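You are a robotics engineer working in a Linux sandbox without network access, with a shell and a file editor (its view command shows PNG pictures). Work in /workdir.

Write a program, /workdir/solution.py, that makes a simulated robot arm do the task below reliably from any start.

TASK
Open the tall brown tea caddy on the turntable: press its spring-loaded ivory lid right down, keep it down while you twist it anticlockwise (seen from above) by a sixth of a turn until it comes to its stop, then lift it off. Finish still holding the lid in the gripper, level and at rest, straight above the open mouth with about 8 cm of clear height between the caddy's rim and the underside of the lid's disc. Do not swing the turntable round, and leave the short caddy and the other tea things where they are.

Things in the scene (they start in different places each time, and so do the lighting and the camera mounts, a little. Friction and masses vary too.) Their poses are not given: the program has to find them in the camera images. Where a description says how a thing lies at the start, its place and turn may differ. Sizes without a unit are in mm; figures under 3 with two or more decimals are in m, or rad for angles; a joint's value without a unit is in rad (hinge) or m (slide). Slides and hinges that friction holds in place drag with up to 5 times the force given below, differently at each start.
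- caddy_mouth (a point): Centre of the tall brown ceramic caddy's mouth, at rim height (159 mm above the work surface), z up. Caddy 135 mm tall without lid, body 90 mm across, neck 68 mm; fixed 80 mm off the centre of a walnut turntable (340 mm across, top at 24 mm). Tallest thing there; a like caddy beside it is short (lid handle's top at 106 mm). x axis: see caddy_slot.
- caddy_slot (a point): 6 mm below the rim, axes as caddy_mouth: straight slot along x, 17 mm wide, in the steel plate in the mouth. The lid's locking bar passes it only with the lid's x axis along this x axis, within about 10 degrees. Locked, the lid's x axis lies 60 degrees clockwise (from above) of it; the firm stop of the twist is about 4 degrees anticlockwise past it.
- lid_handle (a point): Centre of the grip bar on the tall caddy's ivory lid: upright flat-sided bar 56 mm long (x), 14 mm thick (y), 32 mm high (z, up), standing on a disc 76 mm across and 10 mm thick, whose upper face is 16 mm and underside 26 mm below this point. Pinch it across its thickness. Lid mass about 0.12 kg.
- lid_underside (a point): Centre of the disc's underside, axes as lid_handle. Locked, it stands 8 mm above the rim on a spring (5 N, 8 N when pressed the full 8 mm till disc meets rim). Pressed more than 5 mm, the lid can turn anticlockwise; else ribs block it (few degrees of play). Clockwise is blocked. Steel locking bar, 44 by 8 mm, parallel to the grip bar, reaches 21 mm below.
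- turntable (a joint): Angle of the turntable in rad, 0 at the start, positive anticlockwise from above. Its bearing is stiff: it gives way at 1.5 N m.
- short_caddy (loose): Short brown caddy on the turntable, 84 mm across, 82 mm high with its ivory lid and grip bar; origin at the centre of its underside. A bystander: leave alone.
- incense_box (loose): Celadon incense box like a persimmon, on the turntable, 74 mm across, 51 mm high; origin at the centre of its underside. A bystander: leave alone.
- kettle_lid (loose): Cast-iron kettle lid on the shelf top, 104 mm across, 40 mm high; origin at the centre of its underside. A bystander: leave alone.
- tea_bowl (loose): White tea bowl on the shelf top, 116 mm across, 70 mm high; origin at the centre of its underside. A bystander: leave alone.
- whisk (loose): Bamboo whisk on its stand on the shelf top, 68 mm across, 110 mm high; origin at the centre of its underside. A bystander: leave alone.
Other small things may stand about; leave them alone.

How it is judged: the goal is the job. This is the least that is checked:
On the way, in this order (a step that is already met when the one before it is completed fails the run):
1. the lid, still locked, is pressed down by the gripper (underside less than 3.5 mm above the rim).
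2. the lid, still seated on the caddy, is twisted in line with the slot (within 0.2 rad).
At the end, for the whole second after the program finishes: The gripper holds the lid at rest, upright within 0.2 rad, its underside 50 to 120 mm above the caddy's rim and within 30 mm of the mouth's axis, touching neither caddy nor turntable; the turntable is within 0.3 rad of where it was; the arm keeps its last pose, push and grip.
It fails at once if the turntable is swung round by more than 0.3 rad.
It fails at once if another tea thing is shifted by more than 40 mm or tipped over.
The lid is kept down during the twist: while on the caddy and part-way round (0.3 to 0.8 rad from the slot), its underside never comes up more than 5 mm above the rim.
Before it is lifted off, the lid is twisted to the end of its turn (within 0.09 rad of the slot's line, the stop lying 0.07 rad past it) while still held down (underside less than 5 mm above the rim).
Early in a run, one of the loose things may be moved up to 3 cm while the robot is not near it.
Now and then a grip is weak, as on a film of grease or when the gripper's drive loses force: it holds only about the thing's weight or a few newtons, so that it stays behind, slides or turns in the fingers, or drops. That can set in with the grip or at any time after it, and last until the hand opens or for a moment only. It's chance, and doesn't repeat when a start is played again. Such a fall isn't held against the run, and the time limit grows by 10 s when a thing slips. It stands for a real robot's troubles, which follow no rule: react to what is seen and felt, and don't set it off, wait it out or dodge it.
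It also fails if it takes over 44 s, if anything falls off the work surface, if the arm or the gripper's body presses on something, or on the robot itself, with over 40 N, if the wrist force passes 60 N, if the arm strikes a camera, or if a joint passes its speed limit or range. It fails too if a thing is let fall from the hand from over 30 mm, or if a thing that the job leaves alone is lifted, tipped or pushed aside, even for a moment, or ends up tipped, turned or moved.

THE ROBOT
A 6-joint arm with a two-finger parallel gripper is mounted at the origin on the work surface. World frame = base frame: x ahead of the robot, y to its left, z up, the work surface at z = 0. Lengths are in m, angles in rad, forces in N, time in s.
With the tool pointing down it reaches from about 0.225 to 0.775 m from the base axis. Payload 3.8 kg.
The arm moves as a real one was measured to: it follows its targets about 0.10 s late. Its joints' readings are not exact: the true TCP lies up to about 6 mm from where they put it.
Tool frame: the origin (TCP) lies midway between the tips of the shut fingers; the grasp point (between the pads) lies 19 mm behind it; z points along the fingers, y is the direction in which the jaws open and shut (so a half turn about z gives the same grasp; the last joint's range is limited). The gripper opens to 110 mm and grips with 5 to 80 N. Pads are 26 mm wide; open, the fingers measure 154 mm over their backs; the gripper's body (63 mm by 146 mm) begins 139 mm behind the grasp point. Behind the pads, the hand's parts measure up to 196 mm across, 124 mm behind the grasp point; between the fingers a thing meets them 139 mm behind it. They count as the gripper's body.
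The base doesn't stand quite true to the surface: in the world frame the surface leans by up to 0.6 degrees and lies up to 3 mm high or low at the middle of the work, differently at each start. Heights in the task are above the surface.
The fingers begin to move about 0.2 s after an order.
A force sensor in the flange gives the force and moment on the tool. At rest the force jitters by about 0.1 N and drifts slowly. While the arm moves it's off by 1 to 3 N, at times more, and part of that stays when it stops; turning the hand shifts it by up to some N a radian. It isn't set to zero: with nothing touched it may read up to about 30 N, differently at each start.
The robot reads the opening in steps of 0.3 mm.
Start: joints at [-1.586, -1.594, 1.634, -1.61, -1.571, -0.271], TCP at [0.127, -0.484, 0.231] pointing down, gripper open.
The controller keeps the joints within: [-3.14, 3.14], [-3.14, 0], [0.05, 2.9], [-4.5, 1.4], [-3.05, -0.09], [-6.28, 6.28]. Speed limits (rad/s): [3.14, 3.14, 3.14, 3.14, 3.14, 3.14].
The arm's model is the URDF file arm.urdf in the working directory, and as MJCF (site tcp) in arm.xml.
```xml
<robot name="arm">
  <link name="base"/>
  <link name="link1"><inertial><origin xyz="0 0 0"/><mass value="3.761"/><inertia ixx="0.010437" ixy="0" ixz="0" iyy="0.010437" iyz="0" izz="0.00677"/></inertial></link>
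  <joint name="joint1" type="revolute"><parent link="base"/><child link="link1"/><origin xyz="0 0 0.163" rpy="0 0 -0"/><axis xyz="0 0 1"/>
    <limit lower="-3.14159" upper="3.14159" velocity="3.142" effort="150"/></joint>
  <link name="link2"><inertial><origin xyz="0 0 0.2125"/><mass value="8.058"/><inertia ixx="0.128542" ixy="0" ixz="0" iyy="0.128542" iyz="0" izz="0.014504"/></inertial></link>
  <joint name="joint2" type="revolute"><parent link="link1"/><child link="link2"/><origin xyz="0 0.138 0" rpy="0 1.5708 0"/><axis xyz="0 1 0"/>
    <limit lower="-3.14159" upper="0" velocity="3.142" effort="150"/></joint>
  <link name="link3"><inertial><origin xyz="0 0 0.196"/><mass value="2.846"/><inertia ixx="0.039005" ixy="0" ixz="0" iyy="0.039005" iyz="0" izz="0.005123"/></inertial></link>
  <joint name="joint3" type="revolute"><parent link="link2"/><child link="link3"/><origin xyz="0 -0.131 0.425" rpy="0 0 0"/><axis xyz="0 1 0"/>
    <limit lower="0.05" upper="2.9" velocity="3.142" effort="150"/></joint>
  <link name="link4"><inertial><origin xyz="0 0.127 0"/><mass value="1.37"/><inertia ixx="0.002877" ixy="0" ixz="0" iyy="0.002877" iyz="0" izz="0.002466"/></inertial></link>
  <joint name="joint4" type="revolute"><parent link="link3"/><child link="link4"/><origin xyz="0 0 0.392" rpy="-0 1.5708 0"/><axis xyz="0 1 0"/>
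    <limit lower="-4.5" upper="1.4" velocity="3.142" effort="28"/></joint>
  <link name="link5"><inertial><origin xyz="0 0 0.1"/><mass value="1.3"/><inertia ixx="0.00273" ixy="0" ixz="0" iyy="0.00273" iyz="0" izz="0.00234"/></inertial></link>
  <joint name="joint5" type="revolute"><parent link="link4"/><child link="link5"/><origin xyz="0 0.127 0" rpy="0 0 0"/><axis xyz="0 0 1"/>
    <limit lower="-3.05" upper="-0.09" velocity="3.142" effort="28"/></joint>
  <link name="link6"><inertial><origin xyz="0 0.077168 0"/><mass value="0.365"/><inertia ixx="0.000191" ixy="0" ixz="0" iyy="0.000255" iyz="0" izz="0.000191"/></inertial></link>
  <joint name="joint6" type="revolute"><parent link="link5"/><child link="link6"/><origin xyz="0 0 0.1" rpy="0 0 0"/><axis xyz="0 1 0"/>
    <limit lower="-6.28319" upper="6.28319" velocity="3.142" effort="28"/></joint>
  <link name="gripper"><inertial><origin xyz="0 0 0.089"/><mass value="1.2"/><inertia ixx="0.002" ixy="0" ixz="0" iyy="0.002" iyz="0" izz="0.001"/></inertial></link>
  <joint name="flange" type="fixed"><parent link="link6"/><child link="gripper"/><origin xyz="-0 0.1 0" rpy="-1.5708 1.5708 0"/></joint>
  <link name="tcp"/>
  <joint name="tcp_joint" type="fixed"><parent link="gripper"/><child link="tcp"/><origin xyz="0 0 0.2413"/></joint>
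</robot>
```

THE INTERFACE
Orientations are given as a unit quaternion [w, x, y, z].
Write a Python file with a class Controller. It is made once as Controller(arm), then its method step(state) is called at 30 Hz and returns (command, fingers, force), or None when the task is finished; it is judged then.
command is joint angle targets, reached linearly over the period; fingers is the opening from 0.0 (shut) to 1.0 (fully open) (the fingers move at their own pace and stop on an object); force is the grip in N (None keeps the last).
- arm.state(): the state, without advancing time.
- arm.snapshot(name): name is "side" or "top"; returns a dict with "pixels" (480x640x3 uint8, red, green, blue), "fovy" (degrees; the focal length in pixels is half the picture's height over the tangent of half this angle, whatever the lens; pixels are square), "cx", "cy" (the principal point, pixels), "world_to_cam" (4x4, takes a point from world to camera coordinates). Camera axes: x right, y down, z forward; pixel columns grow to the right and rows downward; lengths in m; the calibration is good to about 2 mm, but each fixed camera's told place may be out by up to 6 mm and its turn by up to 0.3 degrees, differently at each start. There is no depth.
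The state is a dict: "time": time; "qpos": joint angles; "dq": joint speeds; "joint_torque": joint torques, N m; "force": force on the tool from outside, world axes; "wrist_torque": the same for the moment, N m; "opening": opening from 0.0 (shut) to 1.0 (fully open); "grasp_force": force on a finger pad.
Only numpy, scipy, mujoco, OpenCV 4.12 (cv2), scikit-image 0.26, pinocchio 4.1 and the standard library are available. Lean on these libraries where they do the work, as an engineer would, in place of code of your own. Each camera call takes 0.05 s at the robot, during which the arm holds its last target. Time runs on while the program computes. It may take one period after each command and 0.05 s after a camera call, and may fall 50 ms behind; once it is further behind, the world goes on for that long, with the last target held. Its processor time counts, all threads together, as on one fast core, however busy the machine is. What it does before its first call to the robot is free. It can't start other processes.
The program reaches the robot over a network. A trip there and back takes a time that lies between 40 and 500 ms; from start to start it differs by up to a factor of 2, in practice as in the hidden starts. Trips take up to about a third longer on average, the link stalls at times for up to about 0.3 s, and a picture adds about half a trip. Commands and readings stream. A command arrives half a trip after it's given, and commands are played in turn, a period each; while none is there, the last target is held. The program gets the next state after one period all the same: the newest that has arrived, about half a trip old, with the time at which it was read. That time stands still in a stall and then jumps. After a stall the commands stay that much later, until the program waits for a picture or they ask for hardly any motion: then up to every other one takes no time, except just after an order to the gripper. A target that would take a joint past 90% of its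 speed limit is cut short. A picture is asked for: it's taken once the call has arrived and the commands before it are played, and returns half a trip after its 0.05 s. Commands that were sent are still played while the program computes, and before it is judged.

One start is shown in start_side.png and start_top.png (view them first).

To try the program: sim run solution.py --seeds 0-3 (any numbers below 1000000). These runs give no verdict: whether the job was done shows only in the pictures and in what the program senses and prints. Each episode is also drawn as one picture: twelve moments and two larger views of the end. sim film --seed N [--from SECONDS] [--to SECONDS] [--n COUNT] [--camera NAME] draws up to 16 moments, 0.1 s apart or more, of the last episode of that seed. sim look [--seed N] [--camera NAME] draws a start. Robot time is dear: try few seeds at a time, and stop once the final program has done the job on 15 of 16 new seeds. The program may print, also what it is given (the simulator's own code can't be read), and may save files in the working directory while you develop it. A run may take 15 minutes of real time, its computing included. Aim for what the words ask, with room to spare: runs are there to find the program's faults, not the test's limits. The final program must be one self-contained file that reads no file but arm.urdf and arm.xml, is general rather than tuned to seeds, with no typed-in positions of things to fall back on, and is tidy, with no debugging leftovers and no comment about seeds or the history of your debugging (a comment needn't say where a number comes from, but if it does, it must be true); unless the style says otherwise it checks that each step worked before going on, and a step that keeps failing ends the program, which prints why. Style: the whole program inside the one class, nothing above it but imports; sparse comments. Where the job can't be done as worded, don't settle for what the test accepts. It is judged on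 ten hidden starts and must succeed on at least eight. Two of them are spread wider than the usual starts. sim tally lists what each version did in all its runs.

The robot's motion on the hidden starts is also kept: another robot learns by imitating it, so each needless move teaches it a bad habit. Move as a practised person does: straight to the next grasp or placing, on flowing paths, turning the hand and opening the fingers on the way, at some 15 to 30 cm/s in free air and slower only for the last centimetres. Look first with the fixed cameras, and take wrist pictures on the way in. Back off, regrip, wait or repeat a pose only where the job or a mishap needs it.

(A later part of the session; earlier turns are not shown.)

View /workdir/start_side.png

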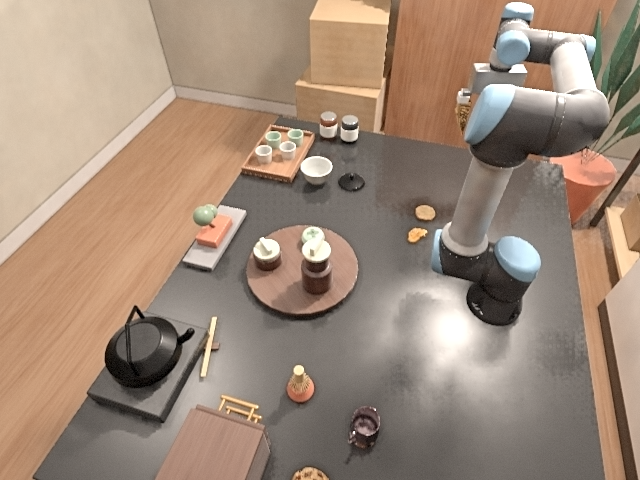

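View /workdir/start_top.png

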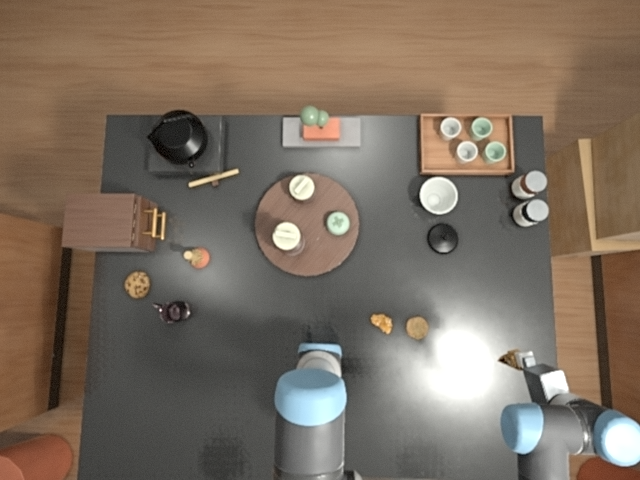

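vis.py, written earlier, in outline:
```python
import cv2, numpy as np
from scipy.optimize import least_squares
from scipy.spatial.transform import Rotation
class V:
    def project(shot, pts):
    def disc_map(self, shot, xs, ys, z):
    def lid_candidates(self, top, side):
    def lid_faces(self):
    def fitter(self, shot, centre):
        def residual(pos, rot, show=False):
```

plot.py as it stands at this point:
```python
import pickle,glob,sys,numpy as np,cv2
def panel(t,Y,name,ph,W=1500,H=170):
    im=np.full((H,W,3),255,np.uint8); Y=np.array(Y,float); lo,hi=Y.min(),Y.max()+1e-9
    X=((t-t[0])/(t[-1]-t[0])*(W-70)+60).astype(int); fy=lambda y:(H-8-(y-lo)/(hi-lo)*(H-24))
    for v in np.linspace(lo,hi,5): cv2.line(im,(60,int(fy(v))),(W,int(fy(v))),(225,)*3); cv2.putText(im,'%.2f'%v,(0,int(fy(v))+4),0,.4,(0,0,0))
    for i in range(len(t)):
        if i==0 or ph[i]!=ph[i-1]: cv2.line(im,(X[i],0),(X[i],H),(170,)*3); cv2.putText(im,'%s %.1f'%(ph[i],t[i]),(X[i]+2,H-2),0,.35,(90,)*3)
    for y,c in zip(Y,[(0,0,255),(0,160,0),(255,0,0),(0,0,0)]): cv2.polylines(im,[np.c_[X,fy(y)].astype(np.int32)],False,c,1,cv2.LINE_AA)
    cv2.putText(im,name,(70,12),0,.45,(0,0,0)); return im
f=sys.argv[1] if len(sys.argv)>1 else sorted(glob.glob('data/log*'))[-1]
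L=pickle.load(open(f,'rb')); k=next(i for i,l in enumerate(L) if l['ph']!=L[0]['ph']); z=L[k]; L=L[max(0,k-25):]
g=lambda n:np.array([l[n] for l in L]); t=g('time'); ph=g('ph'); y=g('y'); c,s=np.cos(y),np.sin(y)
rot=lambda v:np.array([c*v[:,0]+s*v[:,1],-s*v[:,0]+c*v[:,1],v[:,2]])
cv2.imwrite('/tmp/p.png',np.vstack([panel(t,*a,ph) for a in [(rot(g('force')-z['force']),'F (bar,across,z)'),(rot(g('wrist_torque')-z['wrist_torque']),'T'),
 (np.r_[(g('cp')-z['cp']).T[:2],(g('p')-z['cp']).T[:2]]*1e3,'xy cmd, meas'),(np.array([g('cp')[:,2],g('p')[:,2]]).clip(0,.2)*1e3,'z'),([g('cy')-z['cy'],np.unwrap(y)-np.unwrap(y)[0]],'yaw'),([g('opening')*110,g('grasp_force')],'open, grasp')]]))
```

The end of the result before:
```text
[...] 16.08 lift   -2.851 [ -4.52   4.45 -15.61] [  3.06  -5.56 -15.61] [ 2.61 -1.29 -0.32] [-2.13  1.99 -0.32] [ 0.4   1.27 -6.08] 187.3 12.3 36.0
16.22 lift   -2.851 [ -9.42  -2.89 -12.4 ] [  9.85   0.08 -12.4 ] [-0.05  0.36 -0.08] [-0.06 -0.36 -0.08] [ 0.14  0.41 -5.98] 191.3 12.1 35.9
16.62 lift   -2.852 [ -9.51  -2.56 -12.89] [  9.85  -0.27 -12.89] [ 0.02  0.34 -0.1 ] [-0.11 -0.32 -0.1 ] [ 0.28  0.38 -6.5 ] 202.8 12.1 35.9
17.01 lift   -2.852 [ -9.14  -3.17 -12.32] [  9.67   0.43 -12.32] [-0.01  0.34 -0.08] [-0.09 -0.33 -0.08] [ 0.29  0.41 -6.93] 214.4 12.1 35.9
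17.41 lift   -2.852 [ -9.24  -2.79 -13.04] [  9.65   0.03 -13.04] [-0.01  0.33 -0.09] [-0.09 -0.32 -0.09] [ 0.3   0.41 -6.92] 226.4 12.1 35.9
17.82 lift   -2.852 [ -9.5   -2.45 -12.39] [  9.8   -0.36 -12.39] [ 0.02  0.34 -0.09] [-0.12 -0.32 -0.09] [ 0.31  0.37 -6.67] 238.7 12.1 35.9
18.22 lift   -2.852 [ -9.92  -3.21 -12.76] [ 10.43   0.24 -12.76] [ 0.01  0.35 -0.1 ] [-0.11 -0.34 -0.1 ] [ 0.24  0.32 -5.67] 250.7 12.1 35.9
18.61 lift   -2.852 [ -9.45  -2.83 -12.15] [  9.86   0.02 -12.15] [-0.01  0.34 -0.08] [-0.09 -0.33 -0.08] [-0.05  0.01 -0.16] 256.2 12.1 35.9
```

```bash
cd /workdir; cat > t4.py <<'E'
import pickle,glob
from vis import *
np.set_printoptions(suppress=True,precision=1)
v=V()
def outline(shot,xy,z):
    a=np.linspace(0,2*np.pi,48,endpoint=False); d=np.c_[np.cos(a),np.sin(a)]; r=np.arange(.030,.046,.0005)
    pts=xy+r[None,:,None]*d[:,None]; px=np.float32(v.project(shot,np.dstack([pts,np.full(pts.shape[:2],z)])))
    val=cv2.remap(np.float32(shot['pixels'][...,1]),px,None,cv2.INTER_CUBIC)
    e=r[np.gradient(val,axis=1).argmin(1)]
    x=least_squares(lambda x:d@x[:2]+x[2]-e,[0,0,.038],loss='cauchy',f_scale=.001).x
    return np.r_[xy+x[:2],x[2]]*1e3
for f in sorted(glob.glob('data/cap*')):
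    d=pickle.load(open(f,'rb'))
    c=v.lid_candidates(d['top'],d['side'])
    print(*[(round(float(s),2),outline(d['top'],p[0],.175),outline(d['side'],p[1],.172)) for s,p in c[:2]])
E
python t4.py | sed 's/array//g'
```

```text
(0.71, ([520.4,  23. ,  39.1]), ([521.8,  26.1,  39.7])) (0.63, ([605.7, 146.2,  36.3]), ([629.4, 124.3,  34. ]))
(0.77, ([661.9,  71.5,  39.9]), ([652.,  76.,  41.])) (0.25, ([ 759.3, -417.5,   39. ]), ([ 734.3, -385.8,   36.2]))
(0.73, ([656.6, 103.9,  39.4]), ([657.8, 111.2,  40.2])) (0.36, ([ 760.5, -421.2,   33.3]), ([ 750.8, -390.2,   36.7]))
(0.76, ([438.2, -94.8,  39.1]), ([ 439.4, -102.6,   40.3])) (0.49, ([ 738.7, -414.8,   37.1]), ([ 724.2, -399. ,   35.5]))
(0.74, ([553.2,  47. ,  39.1]), ([554.5,  51.1,  40.5])) (0.45, ([ 628.9, -367.2,   36.5]), ([ 605. , -349.7,   38.2]))
(0.75, ([634.7,  59.1,  39.3]), ([640.3,  61.4,  39.4])) (0.51, ([805.7, 442.7,  37.9]), ([796. , 457.3,  35.1]))
(0.74, ([654.6, -27. ,  39.8]), ([658.5, -22.8,  39. ])) (0.2, ([ 537.1, -162.9,   36.4]), ([ 547.7, -163.8,   38.8]))
(0.76, ([507. ,  40.6,  39. ]), ([509.8,  41.4,  39.1])) (0.45, ([ 751.2, -428.2,   35.2]), ([ 730.9, -408.7,   34.9]))
(0.74, ([486.9, -46.2,  39.5]), ([483.2, -52.6,  39.6])) (0.42, ([ 747.2, -433.4,   37.7]), ([ 731.2, -417.2,   33.4]))
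(0.72, ([522.4,   4. ,  39.4]), ([514.1,  17.8,  40.5])) (0.3, ([182.3,  20.9,  38.7]), ([168.5,  53.9,  37.8]))
(0.76, ([665.7, -55. ,  39.5]), ([679.4, -55. ,  39.5])) (0.43, ([ 737.6, -428.7,   37.4]), ([ 731.9, -402.5,   38.3]))
(0.7, ([585.3, -62.4,  39.1]), ([583.7, -52.3,  39.7])) (0.27, ([ 750.2, -423.4,   34.7]), ([ 729.4, -395.9,   37. ]))
(0.69, ([521.5,  49.4,  39.3]), ([522.9,  49. ,  40.4])) (0.32, ([773. , 395.1,  36.7]), ([750.6, 408.6,  38.9]))
(0.81, ([482.1, 188.4,  39.1]), ([475.1, 185.3,  39.9])) (0.44, ([ 630.7, -341.5,   38.9]), ([ 607.8, -360.4,   36.9]))
(0.77, ([555.9,  -0.4,  39.2]), ([562.1,  -6.3,  38.5])) (0.37, ([ 753.8, -423.8,   32.3]), ([ 734.4, -408.9,   34.1]))
(0.69, ([597.4,  35. ,  39.3]), ([593.4,  38.2,  38.7])) (0.18, ([798.9, -80.8,  35.8]), ([768.2, -97. ,  39.4]))
```

```bash
cd /workdir; cat > solution.py <<'E'
import cv2
import mujoco
import numpy as np
from scipy.interpolate import BPoly
from scipy.ndimage import gaussian_filter1d
from scipy.optimize import least_squares
from scipy.spatial.transform import Rotation
from skimage.feature import peak_local_max


class Controller:
    """Opens the tall caddy: find the lid, pinch its bar, press, twist to the stop, lift.

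    The job is written as generators that yield once per control period. The fingertips rest on
    the disc throughout, so the lid stays down whatever the friction of the grip.
    """

    DT = 1 / 30
    RIM, TRAVEL = 0.159, 0.008
    DISC_RADIUS, DISC_THICK = 0.038, 0.010
    BAR_THICK, BAR_HIGH = 0.014, 0.032
    DISC_TOP = RIM + TRAVEL + DISC_THICK
    SLOT_TO_STOP = 0.07
    FULL_TURN = np.pi / 3 + SLOT_TO_STOP
    CLEARANCE = 0.080

    STROKE, READY_GAP = 0.110, 0.052
    LIGHT_GRIP, FIRM_GRIP = 6.0, 40.0
    PRESS, STOP_TORQUE = 14.0, 0.35
    LEVER = 0.26  # from the force sensor to where the caddy guides the lid
    GIVE = 0.0003  # m/s per N
    TOUCH_SPEED = 0.02
    TRIES = 3

    class Failure(Exception):
        pass

    def __init__(self, arm):
        cv2.setNumThreads(1)
        self.arm = arm
        self.model = mujoco.MjModel.from_xml_path("arm.xml")
        self.data = mujoco.MjData(self.model)
        self.state = arm.state()
        self.joints = np.array(self.state["qpos"])
        self.zero = np.zeros(3)
        self.stale = 0
        self.sense(self.state)
        self.pos, self.yaw = self.tcp.copy(), self.tcp_yaw
        self.gap_order, self.grip = self.STROKE, self.LIGHT_GRIP
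        self.job = self.open_caddy()

    def step(self, state):
        self.sense(state)
        try:
            next(self.job)
        except StopIteration:
            print("Done: the lid is held above the open caddy.")
            return None
        except self.Failure as why:
            print(f"Stopped: {why}.")
            return None
        return self.solve_joints(), self.gap_order / self.STROKE, self.grip

    # ---- The job

    def open_caddy(self):
        in_top, in_side, bar = self.find_lid()
        lid = np.append((in_top + in_side) / 2, self.DISC_TOP)
        yield from self.reach(lid, bar)
        yield from self.pinch()
        yield from self.unlock()
        mouth, slot, rim = self.tcp[:2].copy(), self.tcp_yaw - self.SLOT_TO_STOP, self.tcp[2]
        for _ in range(self.TRIES):
            if (yield from self.lift(rim + self.CLEARANCE, slot)):
                sag = self.sag_in_hand(in_side, self.tcp[2] - rim)
                print("sag", sag)
                return
            raise self.Failure("lost")
        raise self.Failure("the lid keeps slipping out of the grip")

    def reach(self, lid, bar):
        """Fly to the lid and come down astride its bar until the fingertips meet the disc."""
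        self.gap_order, self.grip = self.READY_GAP, self.LIGHT_GRIP
        end = lid + [0, 0, 0.022]
        span = np.linalg.norm(end[:2] - self.pos[:2])
        high = np.append(lid[:2], lid[2] + 0.022 + min(0.10, 0.03 + span))
        leave = np.append((2 * self.pos[:2] + lid[:2]) / 3, max(self.pos[2], high[2]))
        yaw = self.yaw + self.wrap(bar - self.yaw, np.pi)
        yield from self.fly([leave, high, high, (high + end) / 2, end], yaw, self.TOUCH_SPEED)

        # The sensor is zeroed over the last free centimetre, at the final speed and turn.
        readings = []
        while self.pos[2] > lid[2] + 0.009 or len(readings) < 8:
            readings.append(self.raw)
            self.pos[2] -= self.TOUCH_SPEED * self.DT * self.fresh
            yield
        self.zero = np.median(readings[-8:], axis=0)
        felt = 0
        while felt < 2:
            if self.pos[2] < lid[2] - 0.025:
                raise self.Failure("the fingertips did not meet the lid")
            felt = felt + 1 if self.push > 2.5 else 0
            self.pos[2] -= self.TOUCH_SPEED * self.DT * self.fresh * (felt == 0)
            yield

    def pinch(self):
        """Shut lightly, let the bar centre the hand, then grip firmly."""
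        self.gap_order, self.grip = 0.0, self.LIGHT_GRIP
        for _ in range(120):
            across = self.side_force[1]
            excess = (self.gap - self.BAR_THICK) / 2
            if self.gap < self.BAR_THICK / 2:
                raise self.Failure("the fingers shut beside the grip bar")
            if excess < 0.0005 and abs(across) < 4:
                self.grip = self.FIRM_GRIP
                return
            if excess > 0.001 and abs(across) > 3:
                self.shift(0, np.sign(across) * min(excess, 0.012) * 2.0)
            self.give_way(turn=True)
            yield
        raise self.Failure("the fingers did not close on the grip bar")

    def unlock(self):
        """Press and twist to the stop, gripping afresh or pressing harder if the lid balks."""
        locked, press = self.tcp_yaw, self.PRESS
        for _ in range(self.TRIES):
            yield from self.press_down(press)
            outcome = yield from self.twist(locked, press)
            if outcome == "stop":
                return
            print(f"The twist broke off ({outcome}); trying again.")
            self.yaw = self.tcp_yaw - 0.03
            if outcome == "blocked":
                press += 5
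            yield from self.regrip()
        raise self.Failure("the lid would not turn to its stop")

    def press_down(self, press):
        floor, seated = self.tcp[2] - self.TRAVEL - 0.015, 0
        for _ in range(150):
            seated = seated + 1 if self.push > press - 3 else 0
            if seated >= 2:
                return
            if self.tcp[2] < floor:
                break
            self.shift(up=-0.010)
            self.pos[2] = max(self.pos[2], self.tcp[2] - 0.0025)
            self.give_way(turn=True)
            yield
        raise self.Failure("the lid did not come down onto the rim")

    def twist(self, locked, press):
        """Turn about the lid's own axis, whose offset along the bar is learnt from the side force."""
        rate, offset, held = 0.0, 0.0, 0
        for _ in range(360):
            turned = self.wrap(self.tcp_yaw - locked)
            if self.grip_is_weak():
                return "weak grip"
            held = held + 1 if self.drag > self.STOP_TORQUE else 0
            if held >= 2:
                return "stop" if turned > self.FULL_TURN - 0.15 else "blocked"
            if turned > self.FULL_TURN + 0.3:
                raise self.Failure("the twist met no stop")
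            left = self.FULL_TURN - self.wrap(self.yaw - locked)
            wanted = np.clip(0.22 + 2.5 * left, 0.22, 0.75)
            wanted *= np.clip(1.4 - np.linalg.norm(self.side_force) / 8, 0.1, 1)
            wanted *= np.clip(2 - 2 * self.drag / self.STOP_TORQUE, 0.3, 1)
            rate = min(wanted, rate + 2.0 * self.DT)
            turn = rate * self.DT * self.fresh
            if left > 0.15:
                offset = np.clip(offset + 0.001 * self.side_force[1] * turn, -0.012, 0.012)
            self.yaw += turn
            self.shift(0, offset * rate, np.clip(0.5 * self.GIVE * (self.push - press), -0.002, 0.002))
            self.give_way()
            yield
        raise self.Failure("the twist took too long")

    def regrip(self):
        """Open a little and shut again while the fingertips keep the lid down."""
        self.gap_order = self.BAR_THICK + 0.016
        for _ in range(30):
            if self.gap > self.gap_order - 0.003:
                break
            yield
        yield from self.pinch()
        for _ in range(10):
            yield

    def lift(self, height, slot):
        """Ease off the stop, draw the locking bar through the slot and rise. False if the lid is lost."""
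        start, speed = self.tcp[2], 0.0
        for _ in range(300):
            if self.gap < self.BAR_THICK / 2:
                return False
            left, risen = height - self.pos[2], self.pos[2] - start
            if left < 1e-4 and abs(self.tcp[2] - height) < 0.0005:
                return True
            self.yaw += np.clip(self.wrap(slot - self.yaw), -0.012, 0.012)
            wanted = min(np.interp(risen, [0.020, 0.035], [0.04, 0.16]), np.sqrt(0.8 * max(left, 0)))
            if self.tcp[2] < start + 0.022:
                wanted *= np.clip(2 + self.push / 6, -0.2, 1)
                self.give_way()
            speed = min(wanted, speed + 0.4 * self.DT)
            self.pos[2] += min(speed * self.DT * (self.fresh or risen > 0.035), left)
            yield
        raise self.Failure("the lid is caught in the caddy")

    # ---- Motion

    def fly(self, points, yaw, end_speed=0.0, top_speed=0.29, accel=0.6):
        """Follow the Bezier curve through the given control points, turning the hand on the way."""
        curve = BPoly(np.array([self.pos, *points])[:, None], [0, 1])(np.linspace(0, 1, 300))
        arc = np.append(0, np.cumsum(np.linalg.norm(np.diff(curve, axis=0), axis=1)))
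        done, speed, path = 0.0, 0.0, [0.0] * 6
        while done < arc[-1]:
            braking = np.sqrt(end_speed**2 + accel * (arc[-1] - done))
            speed = min(top_speed, speed + accel * self.DT, braking)
            done = min(done + speed * self.DT, arc[-1])
            path.append(done)
        start_yaw = self.yaw
        for done in np.convolve(path + [done] * 2, np.ones(3) / 3, "valid")[4:]:
            self.pos = np.array([np.interp(done, arc, axis) for axis in curve.T])
            share = min(1.0, done / (0.85 * arc[-1]))
            self.yaw = start_yaw + (yaw - start_yaw) * share**2 * (3 - 2 * share)
            yield

    def shift(self, along=0.0, across=0.0, up=0.0):
        """Move the target for one period at a velocity given in the hand's axes."""
        self.pos += self.turn_matrix(self.yaw) @ [along, across, up] * self.DT * self.fresh

    def give_way(self, turn=False):
        self.shift(*np.clip(self.GIVE * self.side_force, -0.006, 0.006))
        if turn:
            self.yaw -= 0.2 * np.clip(self.drag, -1, 1) * self.DT * self.fresh

    def forward(self, joints):
        self.data.qpos[:] = joints
        mujoco.mj_kinematics(self.model, self.data)
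        mujoco.mj_comPos(self.model, self.data)
        return self.data.site_xpos[0].copy(), self.data.site_xmat[0].reshape(3, 3).copy()

    def solve_joints(self):
        wanted = self.turn_matrix(self.yaw) @ np.diag([1.0, -1.0, -1.0])
        jacobian = np.zeros((6, 6))
        for _ in range(3):
            pos, rot = self.forward(self.joints)
            mujoco.mj_jacSite(self.model, self.data, jacobian[:3], jacobian[3:], 0)
            error = np.append(self.pos - pos, Rotation.from_matrix(wanted @ rot.T).as_rotvec())
            self.joints = self.joints + np.linalg.solve(jacobian, error)
        return self.joints

    # ---- Touch

    def sense(self, state):
        """Read the loads in the hand's axes. Side force comes from the moment, which drifts least."""
        self.stale = self.stale + 1 if state["time"] == self.state["time"] else 0
        self.fresh = float(self.stale < 3)
        self.state = state
        self.tcp, rot = self.forward(state["qpos"])
        self.tcp_yaw = np.arctan2(rot[1, 0], rot[0, 0])
        self.gap = state["opening"] * self.STROKE
        moment = self.turn_matrix(self.tcp_yaw).T @ state["wrist_torque"]
        self.raw = np.array([-moment[1] / self.LEVER, moment[0] / self.LEVER, state["force"][2], -moment[2]])
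        load = self.raw - self.zero if len(self.zero) == 4 else self.raw
        self.side_force, self.push, self.drag = load[:2], load[2], load[3]

    def grip_is_weak(self):
        return self.state["grasp_force"] < self.FIRM_GRIP / 3 or self.gap > self.BAR_THICK + 0.002

    # ---- Vision

    def find_lid(self):
        """The tall lid's place as each camera has it, and the direction of its bar."""
        step, slack = 0.003, 9
        xs, ys = np.arange(0.15, 0.85, step), np.arange(-0.55, 0.55, step)
        z = self.DISC_TOP - self.DISC_THICK / 2
        for _ in range(self.TRIES):
            top, side = self.arm.snapshot("top"), self.arm.snapshot("side")
            top_map, side_map = (self.disc_map(shot, xs, ys, z) for shot in (top, side))
            # Only a disc at the tall lid's height shows at one place and at full size in both.
            found = []
            for j, i in peak_local_max(top_map, min_distance=slack + 1, num_peaks=3):
                near = side_map[j - slack : j + slack + 1, i - slack : i + slack + 1]
                b, a = np.unravel_index(near.argmax(), near.shape)
                in_top, r_top = self.fit_outline(top, [xs[i], ys[j]], z)
                in_side, r_side = self.fit_outline(side, [xs[i + a - slack], ys[j + b - slack]], z)
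                shortfall = max(0, self.DISC_RADIUS - r_top) + max(0, self.DISC_RADIUS - r_side) / 2
                found.append((min(top_map[j, i], near.max()) - 150 * shortfall, in_top, in_side))
            score, in_top, in_side = max(found, key=lambda f: f[0], default=(0, None, None))
            if score > 0.4:
                bar, contrast = self.bar_direction(top, np.append(in_top, self.DISC_TOP))
                print("lid", np.round([f[0] for f in found], 2), in_top.round(4), in_side.round(4), round(bar, 3), round(contrast, 1))
                if contrast > 2:
                    return in_top, in_side, bar
        raise self.Failure("the tall caddy's lid is not to be seen")

    def disc_map(self, shot, xs, ys, z):
        """How well an ivory disc of the lid's size fits at each point of a level grid."""
        image = self.sample(shot, np.dstack([*np.meshgrid(xs, ys), np.full((len(ys), len(xs)), z)]))
        light = cv2.GaussianBlur(np.log(np.maximum(image[..., 1], 0) + 10), (0, 0), 0.8)
        gx, gy = cv2.Sobel(light, -1, 1, 0) / 8, cv2.Sobel(light, -1, 0, 1) / 8
        norm = np.hypot(gx, gy) + 0.04
        radius = self.DISC_RADIUS / (xs[1] - xs[0])
        u, v = np.meshgrid(*[np.arange(-int(radius) - 4, int(radius) + 5)] * 2)
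        r = np.hypot(u, v) + 1e-6
        ring = np.exp(-0.5 * ((r - radius) / 0.6) ** 2)
        ring /= -ring.sum() * r
        edge = cv2.filter2D(gx / norm, -1, ring * u) + cv2.filter2D(gy / norm, -1, ring * v)
        red, green, _ = cv2.split(cv2.blur(image, (int(1.3 * radius),) * 2))
        return edge * np.where((green > 0.88 * red) & (green < 1.04 * red), 1, 0.5)

    def fit_outline(self, shot, centre, z):
        angles = np.linspace(0, 2 * np.pi, 48, endpoint=False)
        rays = np.column_stack([np.cos(angles), np.sin(angles), np.zeros_like(angles)])
        radii = self.DISC_RADIUS + np.arange(-0.008, 0.008, 0.0005)
        light = self.sample(shot, np.append(centre, z) + rays[:, None] * radii[:, None])[..., 1]
        edge = radii[np.gradient(light, axis=1).argmin(axis=1)]
        design = rays + [0, 0, 1]
        fit = least_squares(lambda x: design @ x - edge, [0, 0, self.DISC_RADIUS], lambda x: design.copy(),
                            loss="cauchy", f_scale=0.001, max_nfev=10).x
        return centre + fit[:2], fit[2]

    def bar_direction(self, shot, lid):
        """The direction with the strongest straight edges on the bar's top, and how far it stands out."""
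        angles = np.radians(np.arange(180))
        along, across = np.meshgrid(np.linspace(-0.022, 0.022, 15), np.linspace(-0.013, 0.013, 27))
        strip = np.column_stack([along.ravel(), across.ravel(), np.full(along.size, self.BAR_HIGH)])
        light = self.sample(shot, np.array([lid + strip @ self.turn_matrix(a).T for a in angles]))
        light = (light @ [0.25, 0.25, 0.5]).reshape(len(angles), *along.shape)
        score = (np.median(np.diff(light, axis=1), axis=2) ** 2).sum(axis=1)
        score = gaussian_filter1d(score, 3, mode="wrap")
        best = angles[score.argmax()]
        return best, score.max() / (score[np.abs(self.wrap(angles - best, np.pi)) > 0.45].max() + 1e-6)

    def sag_in_hand(self, in_side, height):
        import pickle, time
        pickle.dump((self.arm.snapshot("side"), in_side, height), open(f"data/end_{time.time_ns()}.pkl", "wb"))

    @staticmethod
    def sample(shot, points):
        """The colours seen at a two-dimensional array of world points."""
        pixels, pose = shot["pixels"], shot["world_to_cam"]
        focal = 0.5 * pixels.shape[0] / np.tan(np.radians(shot["fovy"]) / 2)
        seen = cv2.transform(np.float32(points), pose[:3])
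        spots = focal * seen[..., :2] / seen[..., 2:] + [shot["cx"] - 0.5, shot["cy"] - 0.5]
        return cv2.remap(np.float32(pixels), np.float32(spots), None, cv2.INTER_CUBIC, None, cv2.BORDER_REPLICATE)

    @staticmethod
    def turn_matrix(angle):
        c, s = np.cos(angle), np.sin(angle)
        return np.array([[c, -s, 0], [s, c, 0], [0, 0, 1]])

    @staticmethod
    def wrap(angle, period=2 * np.pi):
        return (angle + period / 2) % period - period / 2
E
sed -i 's/self.zero = np.zeros(3)/self.zero = np.zeros(4)/; s/load = self.raw - self.zero if.*/load = self.raw - self.zero/' solution.py
cat > wrap.py <<'E'

import pickle as _p, time as _t
_Base = Controller
class Controller(_Base):
    def __init__(self, arm):
        self.log=[]; super().__init__(arm); self.tag=_t.time_ns()%10**6
    def phase(self):
        g=self.job; n=[]
        while g is not None and g.gi_frame is not None: n.append(g.__name__); g=g.gi_yieldfrom
        return n[-1] if n else 'end'
    def tamper(self, out): return out
    def step(self, s):
        out=super().step(s)
        if out is None:
            f=f'data/log_{_t.time_ns()}.pkl'; _p.dump(self.log,open(f,'wb')); L=self.log; print(f)
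            import itertools
            for ph,g in itertools.groupby(L,lambda l:l['ph']):
                g=list(g); a=np.array([l['load'] for l in g]); e=g[-1]
                if ph=='fly': print('fly %.2f-%.2f'%(g[0]['time'],e['time'])); continue
                if ph=='reach': a=a[-3:]
                print('%-10s %.2f side %.1f push %.1f..%.1f drag %.2f..%.2f | p %s yaw %.3f gap %.1f gf %.0f..%.0f'%(ph,e['time'],np.linalg.norm(a[:,:2],axis=1).max(),a[:,2].min(),a[:,2].max(),a[:,3].min(),a[:,3].max(),(e['p']*1e3).round(1),e['y'],e['opening']*110,min(l['grasp_force'] for l in g),e['grasp_force']))
            return None
        self.log.append(dict(s,ph=self.phase(),cp=self.pos.copy(),cy=self.yaw,p=self.tcp,y=self.tcp_yaw,load=self.raw-self.zero))
        return self.tamper(out)
E
python - <<'E'
s=open('plot.py').read()
s=s.replace("z=L[k]; L=L[max(0,k-25):]","z=L[k+8]; L=L[max(0,k-12):]").replace("(rot(g('force')-z['force']),'F (bar,across,z)'),(rot(g('wrist_torque')-z['wrist_torque']),'T')","(np.where((t>z['time']+.4)[:,None],g('load'),g('load')-z['load']).T[:3],'F along, across, push'),([g('load')[:,3]],'drag')")
open('plot.py','w').write(s)
E
cat > t5.py <<'E'
import pickle,glob,time,solution
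class A:
    def __init__(s,d): s.d=d
    def state(s): return s.d['s0']
    def snapshot(s,n): return s.d[n]
for f in sorted(glob.glob('data/cap*')):
    c=solution.Controller(A(pickle.load(open(f,'rb')))); t=time.process_time(); c.find_lid(); print('  %.3f'%(time.process_time()-t))
E
OMP_NUM_THREADS=1 python t5.py | paste - -; cat solution.py wrap.py > dev.py; sim run dev.py --seeds 1-3; python plot.py
```

View /tmp/p.png

```text
lid [0.7  0.03 0.23] [0.5211 0.023 ] [0.5211 0.0269] 2.566 113.8	  0.061
lid [-0.14  0.76  0.12] [0.6628 0.0717] [0.652 0.076] 2.269 56.9	  0.054
lid [-0.26  0.72 -0.11] [0.6577 0.1041] [0.6577 0.1112] 2.688 10.1	  0.064
lid [ 0.76 -0.08  0.3 ] [ 0.4385 -0.095 ] [ 0.4394 -0.1026] 2.793 64.6	  0.055
lid [-0.05  0.74  0.44] [0.5539 0.0472] [0.5545 0.051 ] 0.75 27.8	  0.059
lid [0.03 0.74 0.38] [0.6355 0.0593] [0.6403 0.0614] 0.367 145.4	  0.055
lid [-0.03  0.75 -0.06] [ 0.6556 -0.0273] [ 0.6585 -0.0228] 2.635 62.3	  0.056
lid [-0.12  0.77  0.03] [0.5075 0.0407] [0.51   0.0415] 1.344 17.8	  0.054
lid [-0.09  0.74  0.05] [ 0.4872 -0.0464] [ 0.4832 -0.0526] 0.733 61.8	  0.056
lid [ 0.72 -0.18  0.28] [0.5229 0.0039] [0.5146 0.0177] 0.663 99.7	  0.058
lid [0.06 0.76 0.12] [ 0.6666 -0.0551] [ 0.6793 -0.055 ] 2.304 134.3	  0.056
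lid [-0.14  0.7   0.19] [ 0.5864 -0.0623] [ 0.5837 -0.0523] 3.072 67.8	  0.059
lid [-0.25  0.7  -0.33] [0.522  0.0498] [0.5229 0.049 ] 0.07 67.8	  0.060
lid [-0.19  0.81  0.25] [0.4826 0.1889] [0.4751 0.1853] 0.593 29.1	  0.058
lid [-0.2   0.78  0.09] [ 5.564e-01 -3.000e-04] [ 0.5623 -0.0067] 1.204 22.5	  0.058
lid [ 0.71 -0.12 -0.19] [0.598  0.0353] [0.5934 0.0382] 2.409 60.8	  0.064
seed 1: ran (11.27 s)
  peaks (forces smoothed over 0.04 s; joint_speed as a share of its limit): {'wrist_N': 30.34, 'joint_speed': 0.24}
  printed:
    lid [ 0.76 -0.08  0.3 ] [ 0.4385 -0.095 ] [ 0.4394 -0.1026] 2.793 64.6
    sag None
    Done: the lid is held above the open caddy.
    data/log_1799213336249487616.pkl
    fly 0.00-2.82
    reach      4.32 side 1.3 push 1.1..4.4 drag -0.01..0.01 | p [439.  -98.9 172.9] yaw 2.793 gap 51.9 gf 0..2
    pinch      4.72 side 1.4 push 4.7..5.1 drag -0.02..0.00 | p [439.1 -99.  170.7] yaw 2.793 gap 23.2 gf 2..3
    press_down 5.44 side 3.6 push 4.8..15.3 drag -0.02..0.02 | p [439.2 -99.  165.5] yaw 2.794 gap 11.8 gf 3..42
    twist      8.38 side 8.2 push 13.7..31.0 drag -0.02..0.37 | p [441.3 -99.7 165.9] yaw -2.313 gap 12.1 gf 42..42
    lift       9.78 side 5.0 push -2.2..15.4 drag 0.04..0.42 | p [440.8 -99.4 245.2] yaw -2.380 gap 11.8 gf 41..41
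seed 2: ran (14.22 s)
  peaks (forces smoothed over 0.04 s; joint_speed as a share of its limit): {'wrist_N': 20.39, 'joint_speed': 0.24}
  printed:
    lid [-0.26  0.72 -0.11] [0.6577 0.1041] [0.6577 0.1112] 2.688 10.1
    sag None
    Done: the lid is held above the open caddy.
    data/log_1799213338609997545.pkl
    fly 0.00-3.82
    reach      5.32 side 0.6 push 0.9..3.9 drag -0.01..0.00 | p [657.9 107.7 172.8] yaw 2.688 gap 51.9 gf 0..2
    pinch      6.45 side 8.9 push 3.6..5.7 drag -0.03..0.01 | p [657.1 105.6 170.8] yaw 2.690 gap 14.4 gf 2..8
    press_down 7.12 side 15.3 push 3.2..13.4 drag -0.10..0.00 | p [656.5 104.2 166.5] yaw 2.697 gap 12.3 gf 8..41
    twist      11.28 side 9.2 push 12.6..19.3 drag -0.12..0.36 | p [652.4 110.  165.9] yaw -2.393 gap 12.1 gf 41..41
    lift       12.74 side 4.7 push -3.1..14.3 drag -0.04..0.48 | p [651.6 110.3 245.3] yaw -2.460 gap 12.1 gf 40..40
seed 3: ran (12.18 s)
  peaks (forces smoothed over 0.04 s; joint_speed as a share of its limit): {'wrist_N': 17.21, 'joint_speed': 0.24}
  printed:
    lid [0.7  0.03 0.23] [0.5211 0.023 ] [0.5211 0.0269] 2.566 113.8
    The twist broke off (weak grip); trying again.
    Stopped: the fingers did not close on the grip bar.
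    data/log_1799213338136202006.pkl
    fly 0.00-3.33
    reach      4.96 side 0.7 push 0.9..3.5 drag -0.02..-0.00 | p [521.3  25.  170.2] yaw 2.566 gap 51.9 gf 0..2
    pinch      5.53 side 7.0 push 3.4..4.4 drag -0.04..-0.00 | p [521.6  25.3 168.2] yaw 2.566 gap 13.9 gf 2..8
    press_down 6.42 side 9.1 push 3.2..14.2 drag -0.10..-0.02 | p [522.3  26.2 161.5] yaw 2.574 gap 13.6 gf 8..10
    regrip     6.79 side 1.8 push 12.5..17.8 drag -0.04..0.00 | p [522.7  25.9 160.6] yaw 2.544 gap 25.2 gf 9..9
    pinch      10.79 side 1.2 push 16.8..17.5 drag -0.03..0.01 | p [522.7  25.8 160.6] yaw 2.546 gap 18.9 gf 9..9
seed 1 drawn, picture: /workdir/pics/film_20_1.png
seed 2 drawn, picture: /workdir/pics/film_20_2.png
seed 3 drawn, picture: /workdir/pics/film_20_3.png
3 run
```

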